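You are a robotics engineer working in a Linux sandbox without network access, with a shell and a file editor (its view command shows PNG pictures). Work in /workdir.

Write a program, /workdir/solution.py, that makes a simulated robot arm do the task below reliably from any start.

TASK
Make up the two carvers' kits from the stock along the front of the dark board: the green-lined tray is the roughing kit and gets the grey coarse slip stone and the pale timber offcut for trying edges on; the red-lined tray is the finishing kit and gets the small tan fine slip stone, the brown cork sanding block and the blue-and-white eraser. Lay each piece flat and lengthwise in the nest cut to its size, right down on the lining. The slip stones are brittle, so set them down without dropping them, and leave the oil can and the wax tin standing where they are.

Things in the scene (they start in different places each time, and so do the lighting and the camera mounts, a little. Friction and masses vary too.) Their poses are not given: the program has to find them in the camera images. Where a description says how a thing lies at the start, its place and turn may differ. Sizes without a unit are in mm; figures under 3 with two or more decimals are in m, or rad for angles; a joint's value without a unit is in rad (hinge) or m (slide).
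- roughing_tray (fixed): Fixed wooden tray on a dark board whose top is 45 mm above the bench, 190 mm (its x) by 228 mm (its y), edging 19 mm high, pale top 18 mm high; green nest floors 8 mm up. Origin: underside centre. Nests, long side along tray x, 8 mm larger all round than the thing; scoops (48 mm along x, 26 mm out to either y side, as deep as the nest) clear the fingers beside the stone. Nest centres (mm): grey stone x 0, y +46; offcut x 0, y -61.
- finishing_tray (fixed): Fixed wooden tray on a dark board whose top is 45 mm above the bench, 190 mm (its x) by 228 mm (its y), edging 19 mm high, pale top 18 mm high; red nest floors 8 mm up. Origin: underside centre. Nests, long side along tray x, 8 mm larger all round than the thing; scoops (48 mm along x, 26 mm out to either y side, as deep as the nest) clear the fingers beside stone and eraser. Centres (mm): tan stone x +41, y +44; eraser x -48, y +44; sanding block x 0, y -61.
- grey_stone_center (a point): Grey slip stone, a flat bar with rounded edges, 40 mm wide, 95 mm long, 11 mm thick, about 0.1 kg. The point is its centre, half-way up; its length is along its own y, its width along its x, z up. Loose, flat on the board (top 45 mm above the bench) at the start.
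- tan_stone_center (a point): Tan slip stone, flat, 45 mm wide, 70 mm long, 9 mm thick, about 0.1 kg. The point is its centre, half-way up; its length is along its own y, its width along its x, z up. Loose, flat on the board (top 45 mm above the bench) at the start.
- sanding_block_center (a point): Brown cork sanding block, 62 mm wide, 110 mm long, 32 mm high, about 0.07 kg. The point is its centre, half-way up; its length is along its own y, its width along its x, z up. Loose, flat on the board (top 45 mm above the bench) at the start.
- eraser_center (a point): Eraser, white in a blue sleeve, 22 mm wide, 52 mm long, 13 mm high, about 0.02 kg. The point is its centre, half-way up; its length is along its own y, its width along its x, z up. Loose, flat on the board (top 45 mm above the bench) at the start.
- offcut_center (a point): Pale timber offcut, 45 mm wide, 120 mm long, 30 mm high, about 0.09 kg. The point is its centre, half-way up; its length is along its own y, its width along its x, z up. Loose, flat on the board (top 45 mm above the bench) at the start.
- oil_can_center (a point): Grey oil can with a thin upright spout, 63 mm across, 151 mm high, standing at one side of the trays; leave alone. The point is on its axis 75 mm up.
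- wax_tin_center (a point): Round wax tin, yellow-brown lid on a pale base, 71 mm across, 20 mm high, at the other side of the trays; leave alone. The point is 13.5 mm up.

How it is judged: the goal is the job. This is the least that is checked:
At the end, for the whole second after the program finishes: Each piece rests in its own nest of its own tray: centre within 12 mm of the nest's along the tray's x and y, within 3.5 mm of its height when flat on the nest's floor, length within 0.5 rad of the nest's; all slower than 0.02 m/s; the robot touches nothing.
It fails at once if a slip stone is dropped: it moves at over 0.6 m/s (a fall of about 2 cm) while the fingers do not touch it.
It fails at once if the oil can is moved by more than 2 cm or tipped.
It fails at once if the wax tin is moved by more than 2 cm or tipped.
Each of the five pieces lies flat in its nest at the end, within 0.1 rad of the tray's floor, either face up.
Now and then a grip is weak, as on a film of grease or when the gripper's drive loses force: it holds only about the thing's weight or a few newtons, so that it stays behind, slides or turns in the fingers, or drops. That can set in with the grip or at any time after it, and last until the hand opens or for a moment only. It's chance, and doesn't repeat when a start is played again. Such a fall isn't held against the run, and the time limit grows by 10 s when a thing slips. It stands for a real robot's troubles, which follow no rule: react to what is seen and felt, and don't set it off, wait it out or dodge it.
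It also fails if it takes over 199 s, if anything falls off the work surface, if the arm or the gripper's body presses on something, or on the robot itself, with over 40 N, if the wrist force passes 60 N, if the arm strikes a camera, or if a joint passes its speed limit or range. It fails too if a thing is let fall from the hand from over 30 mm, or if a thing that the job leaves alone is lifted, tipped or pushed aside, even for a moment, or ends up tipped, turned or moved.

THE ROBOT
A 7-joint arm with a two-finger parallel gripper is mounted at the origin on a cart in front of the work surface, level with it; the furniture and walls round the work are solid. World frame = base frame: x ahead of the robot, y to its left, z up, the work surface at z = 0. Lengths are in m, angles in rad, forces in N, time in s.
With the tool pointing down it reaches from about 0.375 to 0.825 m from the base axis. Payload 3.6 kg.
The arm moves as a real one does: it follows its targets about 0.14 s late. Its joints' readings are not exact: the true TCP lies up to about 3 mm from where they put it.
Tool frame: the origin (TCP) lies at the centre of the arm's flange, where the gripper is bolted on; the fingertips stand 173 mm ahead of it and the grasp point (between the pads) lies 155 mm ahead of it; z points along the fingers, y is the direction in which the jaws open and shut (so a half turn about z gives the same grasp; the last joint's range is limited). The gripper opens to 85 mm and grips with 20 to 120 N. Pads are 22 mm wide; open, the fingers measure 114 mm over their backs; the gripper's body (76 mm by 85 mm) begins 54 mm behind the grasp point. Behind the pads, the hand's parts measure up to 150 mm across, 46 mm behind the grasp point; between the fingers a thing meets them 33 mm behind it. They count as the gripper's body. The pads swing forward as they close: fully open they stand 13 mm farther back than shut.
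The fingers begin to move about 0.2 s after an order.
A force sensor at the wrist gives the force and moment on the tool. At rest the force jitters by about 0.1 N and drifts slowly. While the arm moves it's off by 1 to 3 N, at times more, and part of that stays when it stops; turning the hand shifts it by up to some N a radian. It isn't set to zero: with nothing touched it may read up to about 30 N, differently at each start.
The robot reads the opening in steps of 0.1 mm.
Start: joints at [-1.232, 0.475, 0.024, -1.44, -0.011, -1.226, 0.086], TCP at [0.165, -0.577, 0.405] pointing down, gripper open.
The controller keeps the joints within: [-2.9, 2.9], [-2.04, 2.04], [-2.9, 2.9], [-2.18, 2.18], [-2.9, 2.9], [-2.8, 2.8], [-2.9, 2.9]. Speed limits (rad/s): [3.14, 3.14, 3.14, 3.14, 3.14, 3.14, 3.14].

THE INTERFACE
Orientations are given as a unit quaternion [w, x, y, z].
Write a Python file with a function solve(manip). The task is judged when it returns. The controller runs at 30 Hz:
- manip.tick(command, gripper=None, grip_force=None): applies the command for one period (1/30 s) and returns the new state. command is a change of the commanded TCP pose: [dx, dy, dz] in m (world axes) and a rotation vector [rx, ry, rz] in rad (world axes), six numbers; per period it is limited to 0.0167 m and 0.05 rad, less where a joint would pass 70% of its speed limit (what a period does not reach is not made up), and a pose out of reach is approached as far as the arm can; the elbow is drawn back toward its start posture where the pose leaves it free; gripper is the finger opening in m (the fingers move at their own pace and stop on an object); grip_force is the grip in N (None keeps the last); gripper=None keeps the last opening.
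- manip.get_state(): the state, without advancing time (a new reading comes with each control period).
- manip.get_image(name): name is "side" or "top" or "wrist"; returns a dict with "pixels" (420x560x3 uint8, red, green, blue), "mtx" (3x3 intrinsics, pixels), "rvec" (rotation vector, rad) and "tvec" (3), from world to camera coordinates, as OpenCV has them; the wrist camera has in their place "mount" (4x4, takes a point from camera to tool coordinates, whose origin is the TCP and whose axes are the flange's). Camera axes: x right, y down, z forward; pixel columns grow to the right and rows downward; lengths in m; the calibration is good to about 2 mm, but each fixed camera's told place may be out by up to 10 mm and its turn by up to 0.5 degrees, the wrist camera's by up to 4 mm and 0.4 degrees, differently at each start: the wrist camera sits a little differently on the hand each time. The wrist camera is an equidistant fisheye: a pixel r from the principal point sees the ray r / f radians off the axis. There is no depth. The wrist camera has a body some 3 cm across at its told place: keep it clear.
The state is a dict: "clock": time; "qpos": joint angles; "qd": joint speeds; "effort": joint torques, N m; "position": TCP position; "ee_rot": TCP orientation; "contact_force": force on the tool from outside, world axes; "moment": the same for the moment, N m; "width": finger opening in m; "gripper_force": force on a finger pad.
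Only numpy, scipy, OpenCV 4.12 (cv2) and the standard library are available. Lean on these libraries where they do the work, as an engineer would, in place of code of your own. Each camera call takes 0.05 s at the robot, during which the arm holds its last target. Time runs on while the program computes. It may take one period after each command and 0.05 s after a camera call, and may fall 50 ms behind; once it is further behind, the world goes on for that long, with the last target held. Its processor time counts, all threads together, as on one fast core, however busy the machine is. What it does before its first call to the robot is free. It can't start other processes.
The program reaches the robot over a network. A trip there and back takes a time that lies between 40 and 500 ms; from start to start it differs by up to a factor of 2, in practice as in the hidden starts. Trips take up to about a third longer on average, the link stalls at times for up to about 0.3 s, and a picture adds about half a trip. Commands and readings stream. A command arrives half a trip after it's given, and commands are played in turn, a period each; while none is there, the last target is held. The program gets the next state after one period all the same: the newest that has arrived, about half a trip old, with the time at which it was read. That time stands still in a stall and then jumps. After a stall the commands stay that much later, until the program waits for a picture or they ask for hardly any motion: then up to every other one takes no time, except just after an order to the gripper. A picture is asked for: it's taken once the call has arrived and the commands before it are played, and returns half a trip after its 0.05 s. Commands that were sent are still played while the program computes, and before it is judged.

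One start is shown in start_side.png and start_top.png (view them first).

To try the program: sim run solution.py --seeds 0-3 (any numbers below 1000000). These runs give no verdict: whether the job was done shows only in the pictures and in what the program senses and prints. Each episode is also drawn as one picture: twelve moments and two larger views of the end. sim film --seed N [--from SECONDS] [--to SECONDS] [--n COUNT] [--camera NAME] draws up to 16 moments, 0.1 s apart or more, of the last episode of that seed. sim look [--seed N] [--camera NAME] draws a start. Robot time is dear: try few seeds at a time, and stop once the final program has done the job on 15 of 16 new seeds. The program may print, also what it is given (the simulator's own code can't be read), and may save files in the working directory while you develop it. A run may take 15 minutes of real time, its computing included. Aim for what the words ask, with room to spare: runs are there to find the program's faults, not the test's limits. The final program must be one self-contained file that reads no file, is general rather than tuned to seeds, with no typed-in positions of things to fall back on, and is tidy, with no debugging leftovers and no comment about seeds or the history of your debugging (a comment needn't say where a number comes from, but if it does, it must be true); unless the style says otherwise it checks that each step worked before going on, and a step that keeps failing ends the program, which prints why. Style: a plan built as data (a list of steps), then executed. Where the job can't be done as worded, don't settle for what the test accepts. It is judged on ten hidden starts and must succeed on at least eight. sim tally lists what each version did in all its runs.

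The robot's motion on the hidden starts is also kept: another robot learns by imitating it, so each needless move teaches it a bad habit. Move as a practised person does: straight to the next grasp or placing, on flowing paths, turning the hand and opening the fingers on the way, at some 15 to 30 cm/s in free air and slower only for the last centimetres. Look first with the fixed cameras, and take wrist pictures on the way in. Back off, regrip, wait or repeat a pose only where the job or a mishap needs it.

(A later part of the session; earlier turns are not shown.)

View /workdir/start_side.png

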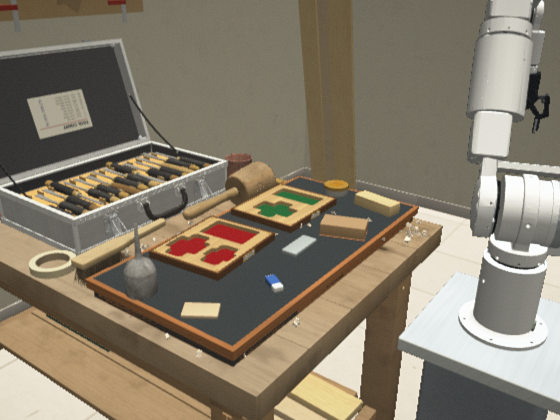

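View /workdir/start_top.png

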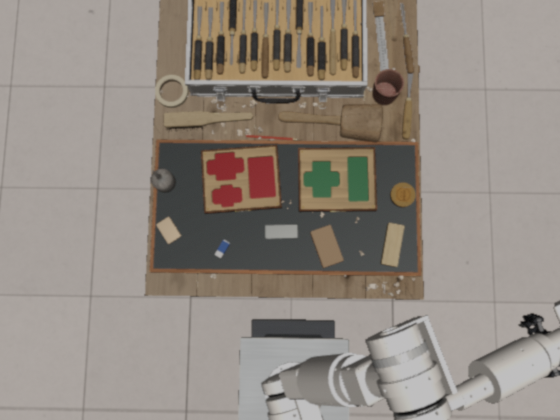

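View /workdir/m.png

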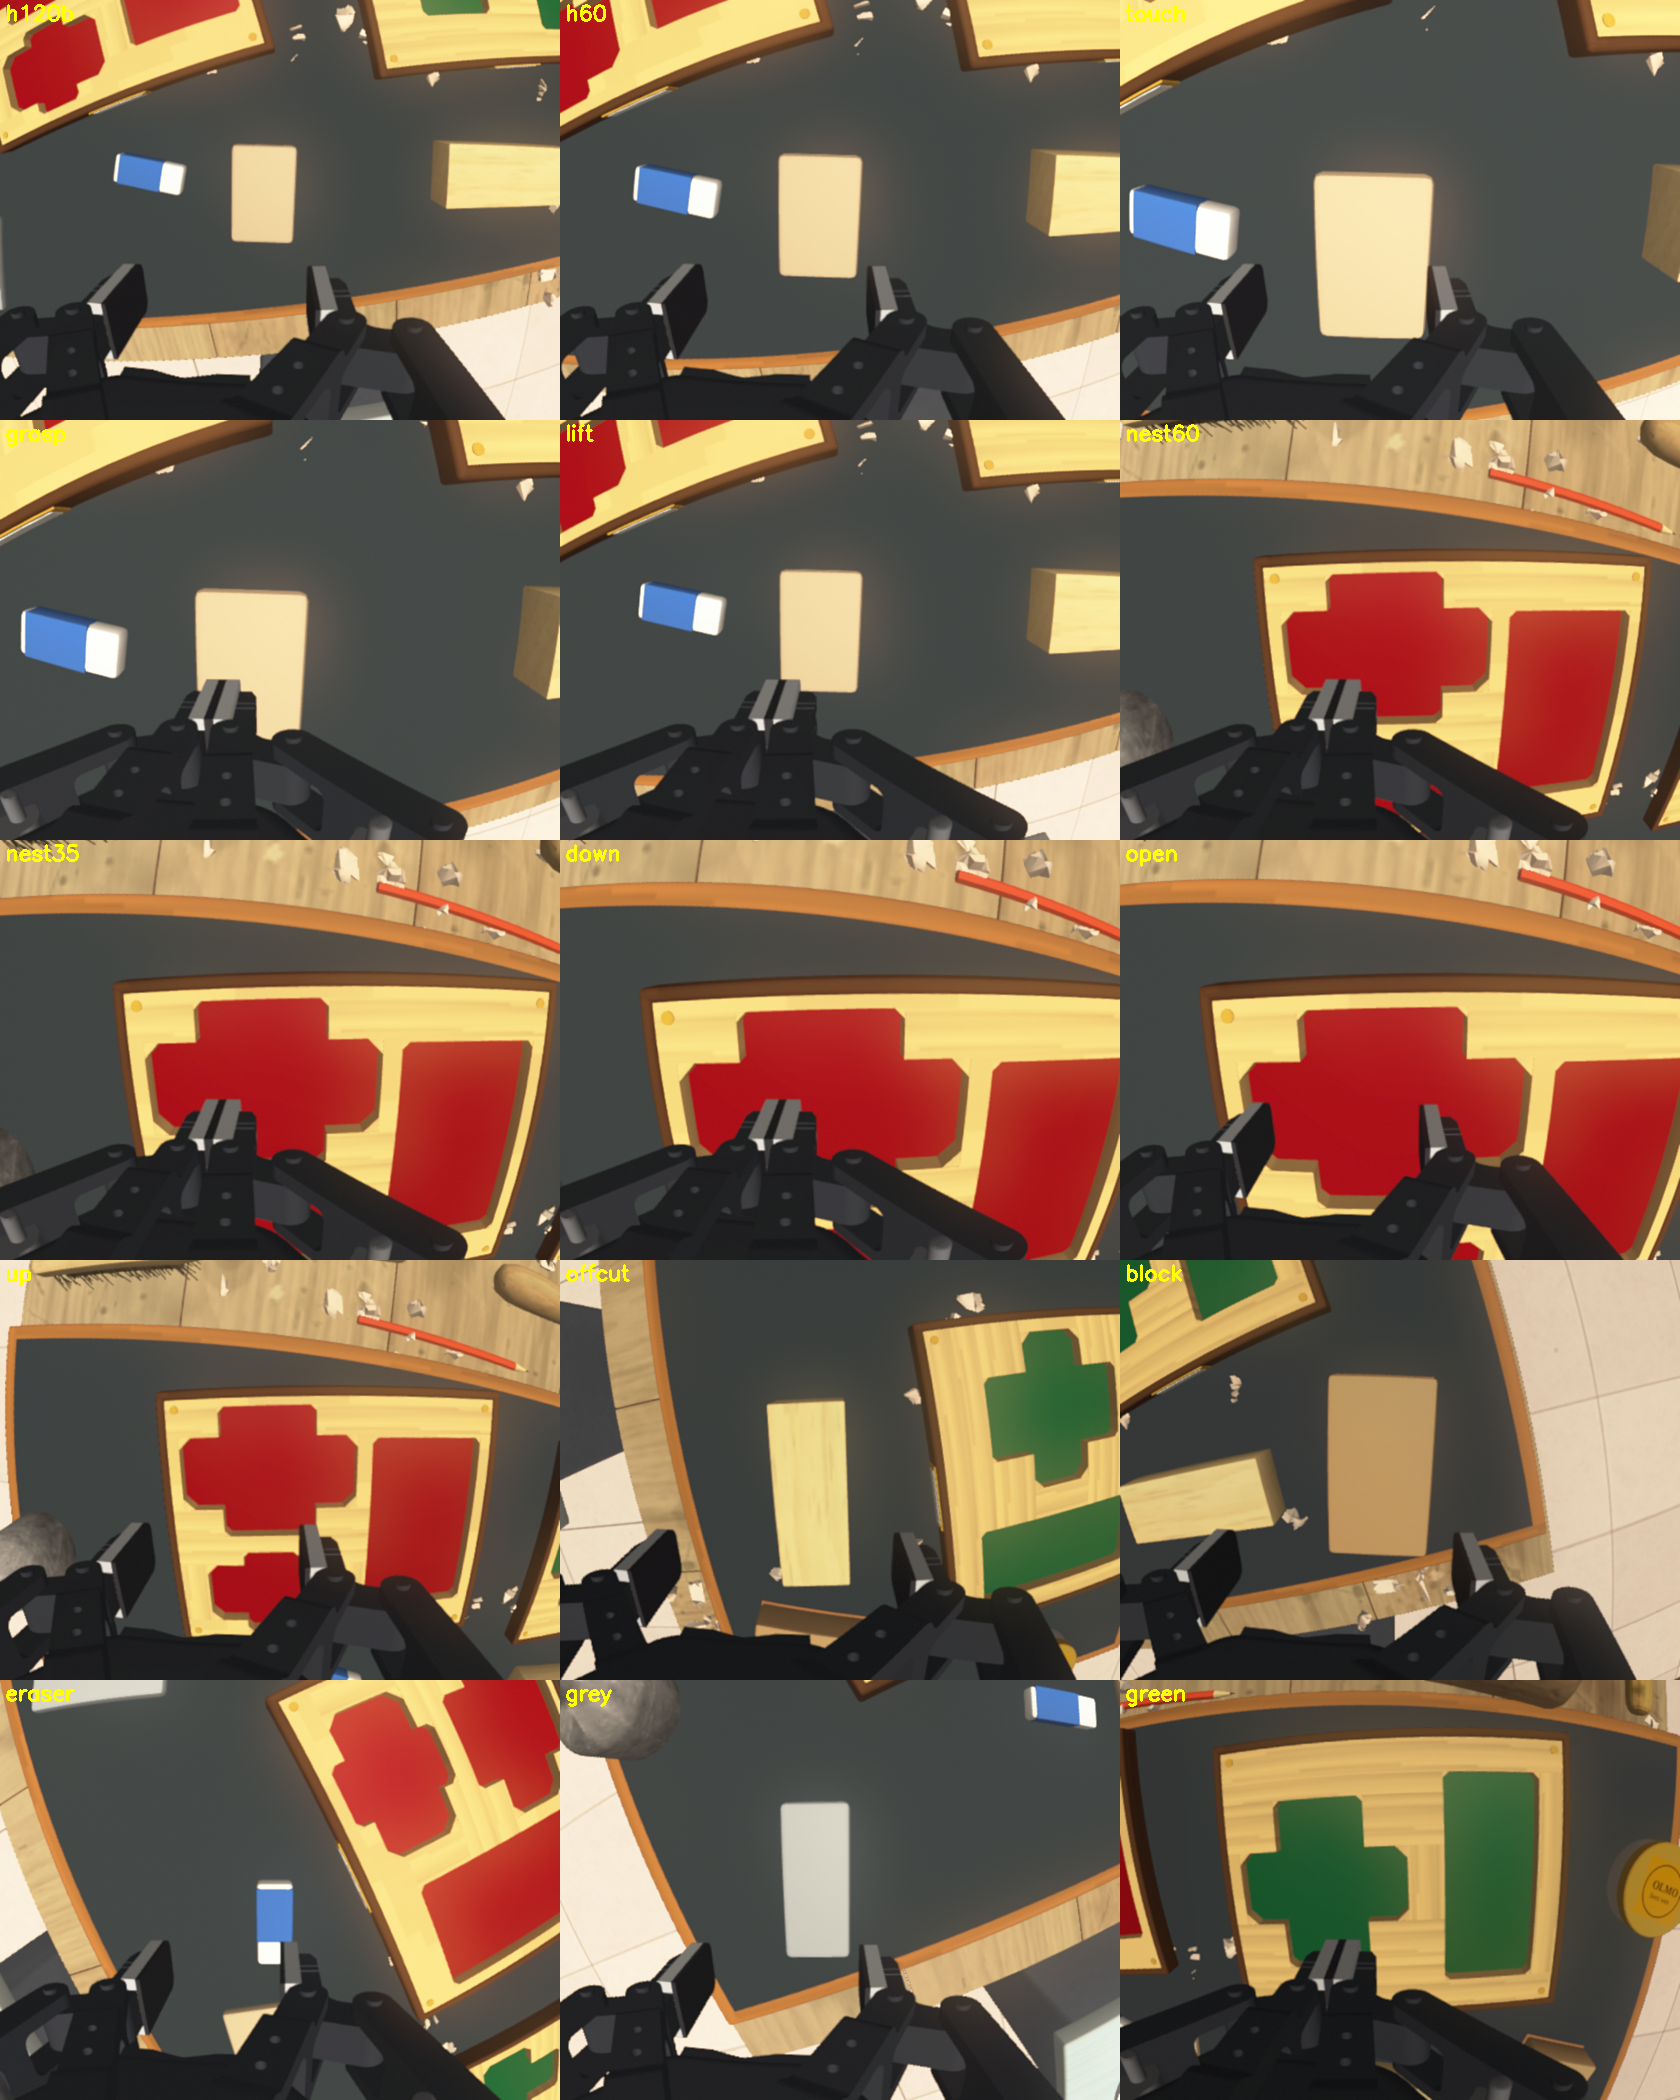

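```bash
cd /workdir; cat > an1.py <<'E'
import pickle,numpy as np,cv2
from scipy.spatial.transform import Rotation as Ro
from scipy.optimize import least_squares
np.set_printoptions(precision=4,suppress=True,linewidth=200)
log,ims=pickle.load(open('d/p1.pkl','rb'))
D={t:(im,s) for t,im,s,p in ims}
def ortho(t,c,yaw,z,h=.15,res=.0004):
    im,s=D[t]; T=np.eye(4);T[:3,:3]=Ro.from_quat(s['ee_rot'],scalar_first=True).as_matrix();T[:3,3]=s['position'];T=T@im['mount']
    a=np.arange(h,-h,-res);X,Y=np.meshgrid(a,a,indexing='ij')
    P=np.stack([X,Y,0*X],-1)@Ro.from_euler('z',yaw).as_matrix().T+[*c,z]
    P=(P-T[:3,3])@T[:3,:3]; r=np.hypot(P[...,0],P[...,1]); k=np.arctan2(r,P[...,2])/r*im['mtx'][0,0]
    return cv2.remap(im['pixels'],(P[...,0]*k+im['mtx'][0,2]).astype('f4'),(P[...,1]*k+im['mtx'][1,2]).astype('f4'),1)[...,::-1]
cv2.imwrite('m.png',np.vstack([np.hstack([ortho('up',(.605,.165),.13,.063),ortho('green',(.6,-.14),.04,.063)]),np.hstack([ortho('grey',(.405,.33),0,.045),ortho('block',(.41,-.27),0,.045)])]))
print(cv2.phaseCorrelate(*[cv2.cvtColor(D[t][0]['pixels'][:250],cv2.COLOR_RGB2GRAY).astype('f4') for t in('h120','h120b')]))
Q=np.array([s['qpos'] for _,_,s in log[::10]]);P=np.array([s['position'] for _,_,s in log[::10]])
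def fk(q,d):
    R=Ro.identity();p=np.array([0,0,d[0]])
    R=Ro.from_euler('ZY',q[:2]);p=p+R.apply([0,0,d[1]])
    R=R*Ro.from_euler('ZY',[q[2],-q[3]]);p=p+R.apply([0,0,d[2]])
    R=R*Ro.from_euler('ZY',[q[4],-q[5]]);return p+R.apply([0,0,d[3]])
r=least_squares(lambda d:(np.array([fk(q,d) for q in Q])-P).ravel(),[.3,.4,.4,.1]);print(r.x,abs(r.fun).max())
d=r.x
for z in(.22,.25,.3,.35,.4):
    L2=d[1]**2+d[2]**2+2*d[1]*d[2]*np.cos(2.18);print(z,np.sqrt(L2-(z+d[3]-d[0])**2))
E
python3 an1.py
```

View /workdir/m.png

View /workdir/pics/film_7_1.png

```text
((1.4156336621591095, -0.334078882095298), 1.0652537560462951)
[6.3492 0.5028 0.3763 6.2688] 0.060689827345110414
0.22 0.39796977709528325
0.25 0.38614216345627833
0.3 0.36006779259060595
0.35 0.32433294640453675
0.4 0.27519975469797214
```

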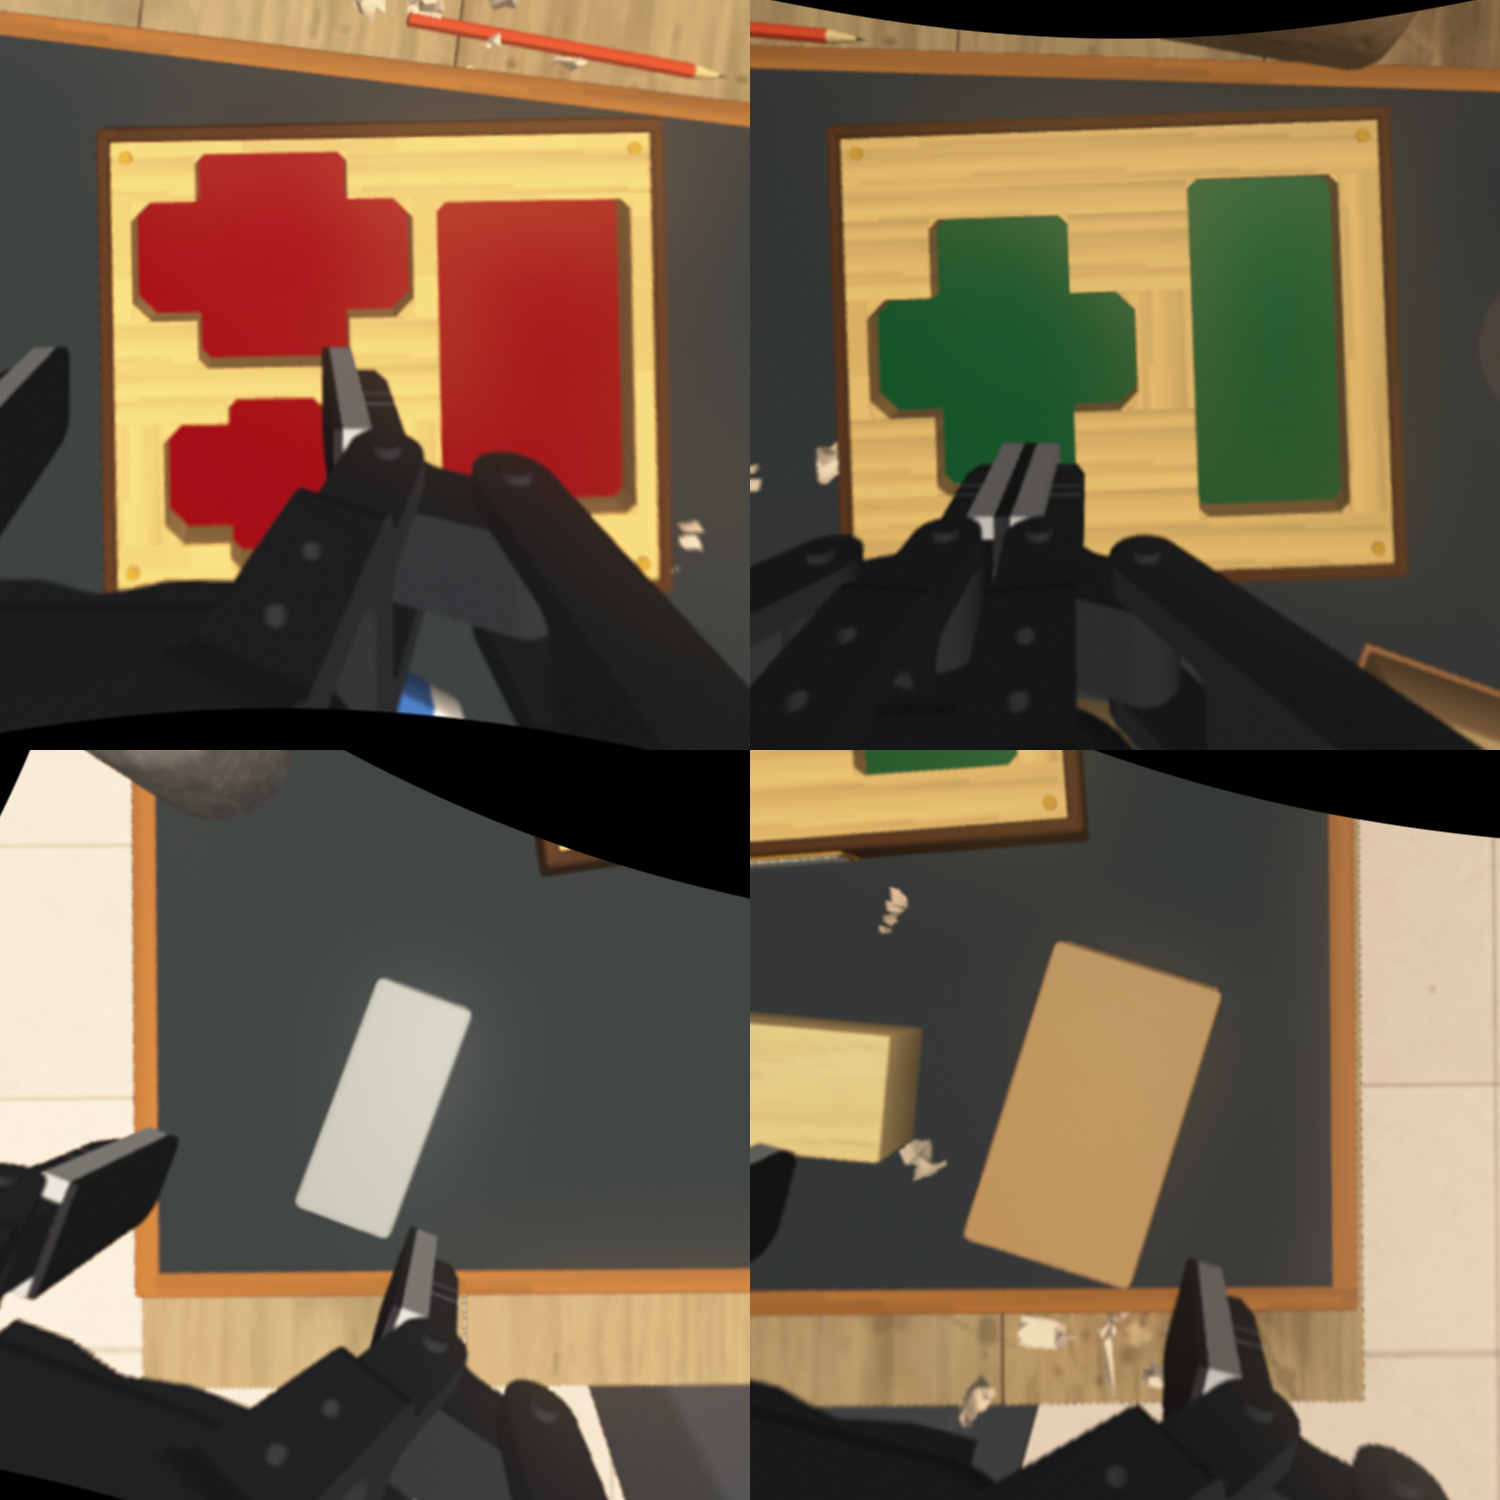

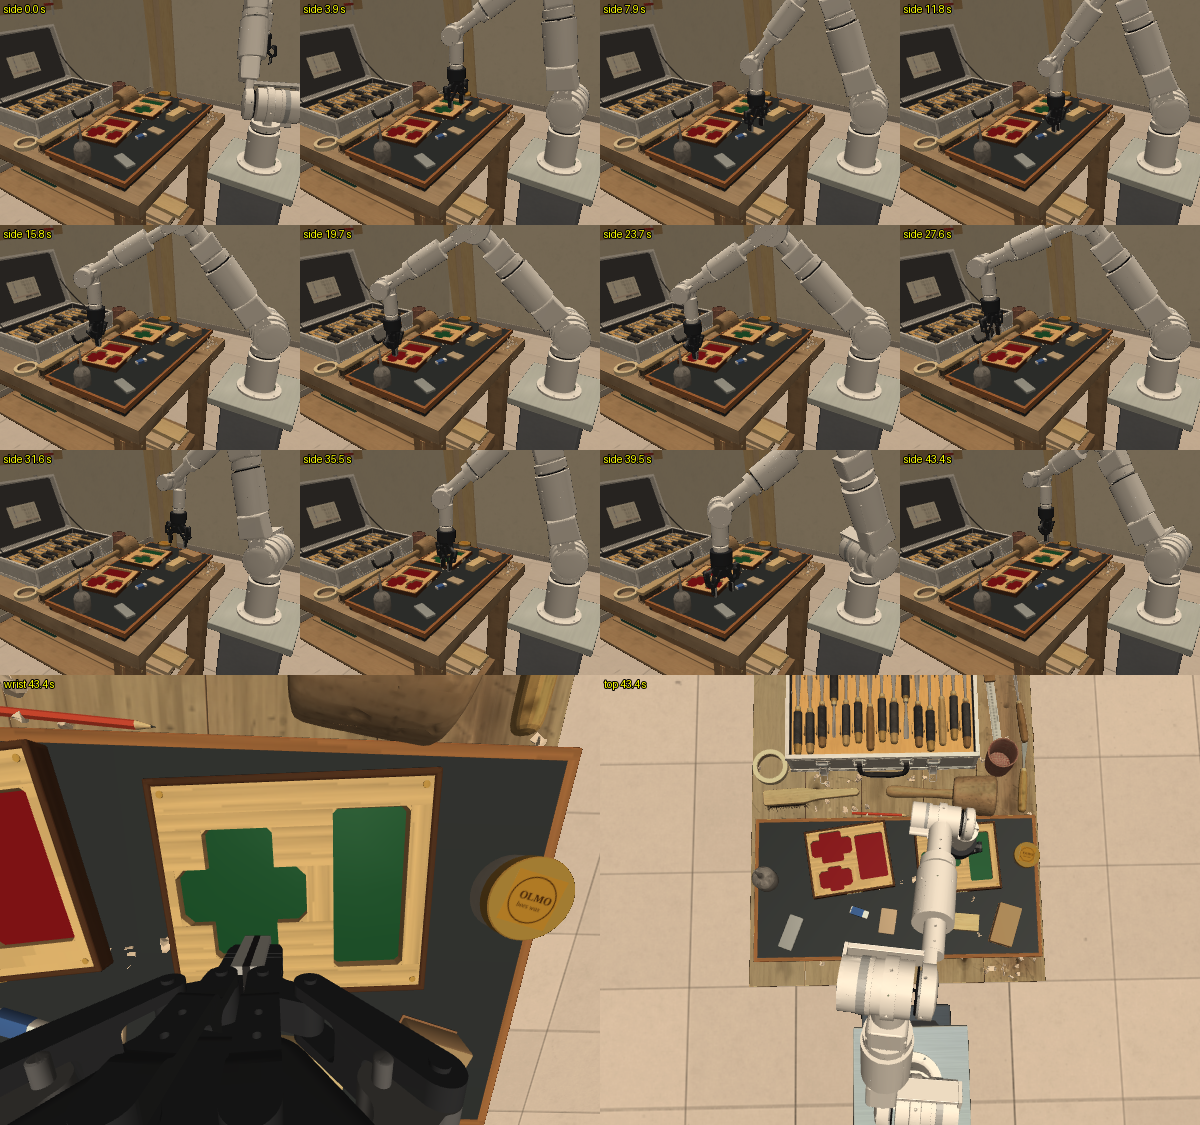

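```bash
cd /workdir; cat > an2.py <<'E'
import pickle,numpy as np,itertools
from scipy.spatial.transform import Rotation as Ro
np.set_printoptions(precision=4,suppress=True,linewidth=200)
log,ims=pickle.load(open('d/p1.pkl','rb'))
Q=np.array([s['qpos'] for _,_,s in log[::10]]);P=np.array([s['position'] for _,_,s in log[::10]])
RR=Ro.from_quat([s['ee_rot'] for _,_,s in log[::10]],scalar_first=True)
def frames(Q,sg):
    R=Ro.identity(len(Q));F=[R]
    for i,a in enumerate('zyzyzyz'):
        R=R*Ro.from_euler(a,sg[i]*Q[:,i]);F.append(R)
    return F
best=min(((np.ptp((frames(Q,sg)[-1].inv()*RR).as_matrix(),axis=0).max(),sg) for sg in itertools.product([1,-1],repeat=7)));print(best)
sg=best[1];F=frames(Q,sg);print((F[-1].inv()*RR)[0].as_matrix())
A=np.concatenate([F[i].as_matrix() for i in(0,2,3,4,5,6)],2).reshape(-1,18)
x,*_=np.linalg.lstsq(A,P.ravel(),rcond=1e-4);print(x.reshape(-1,3),abs(A@x-P.ravel()).max())
for q2 in np.arange(0.1,.6,.05):
    q=np.array([[0,q2,0,-2.18,0,-(np.pi-2.18-q2),0]]);F=frames(q,sg);print(q2,np.concatenate([F[i].as_matrix() for i in(0,2,3,4,5,6)],2)[0]@x)
E
python3 an2.py
```

```text
(np.float64(1.309065703058998e-15), (1, 1, 1, -1, 1, -1, 1))
[[-1.     -0.0004 -0.    ]
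 [ 0.0004 -1.     -0.    ]
 [-0.     -0.      1.    ]]
[[ 0.     -0.      0.2478]
 [ 0.      0.0709  0.2443]
 [ 0.     -0.0304  0.2443]
 [ 0.     -0.0304  0.198 ]
 [-0.     -0.0279  0.198 ]
 [-0.     -0.0279  0.1431]] 6.661338147750939e-16
0.1 [ 0.3493 -0.0457  0.3331]
0.15000000000000002 [ 0.3603 -0.0457  0.3154]
0.20000000000000004 [ 0.3703 -0.0457  0.2971]
0.25000000000000006 [ 0.3795 -0.0457  0.2783]
0.30000000000000004 [ 0.3877 -0.0457  0.2592]
0.3500000000000001 [ 0.3949 -0.0457  0.2396]
0.40000000000000013 [ 0.4012 -0.0457  0.2197]
0.45000000000000007 [ 0.4064 -0.0457  0.1995]
0.5000000000000001 [ 0.4106 -0.0457  0.1791]
0.5500000000000002 [ 0.4138 -0.0457  0.1584]
```

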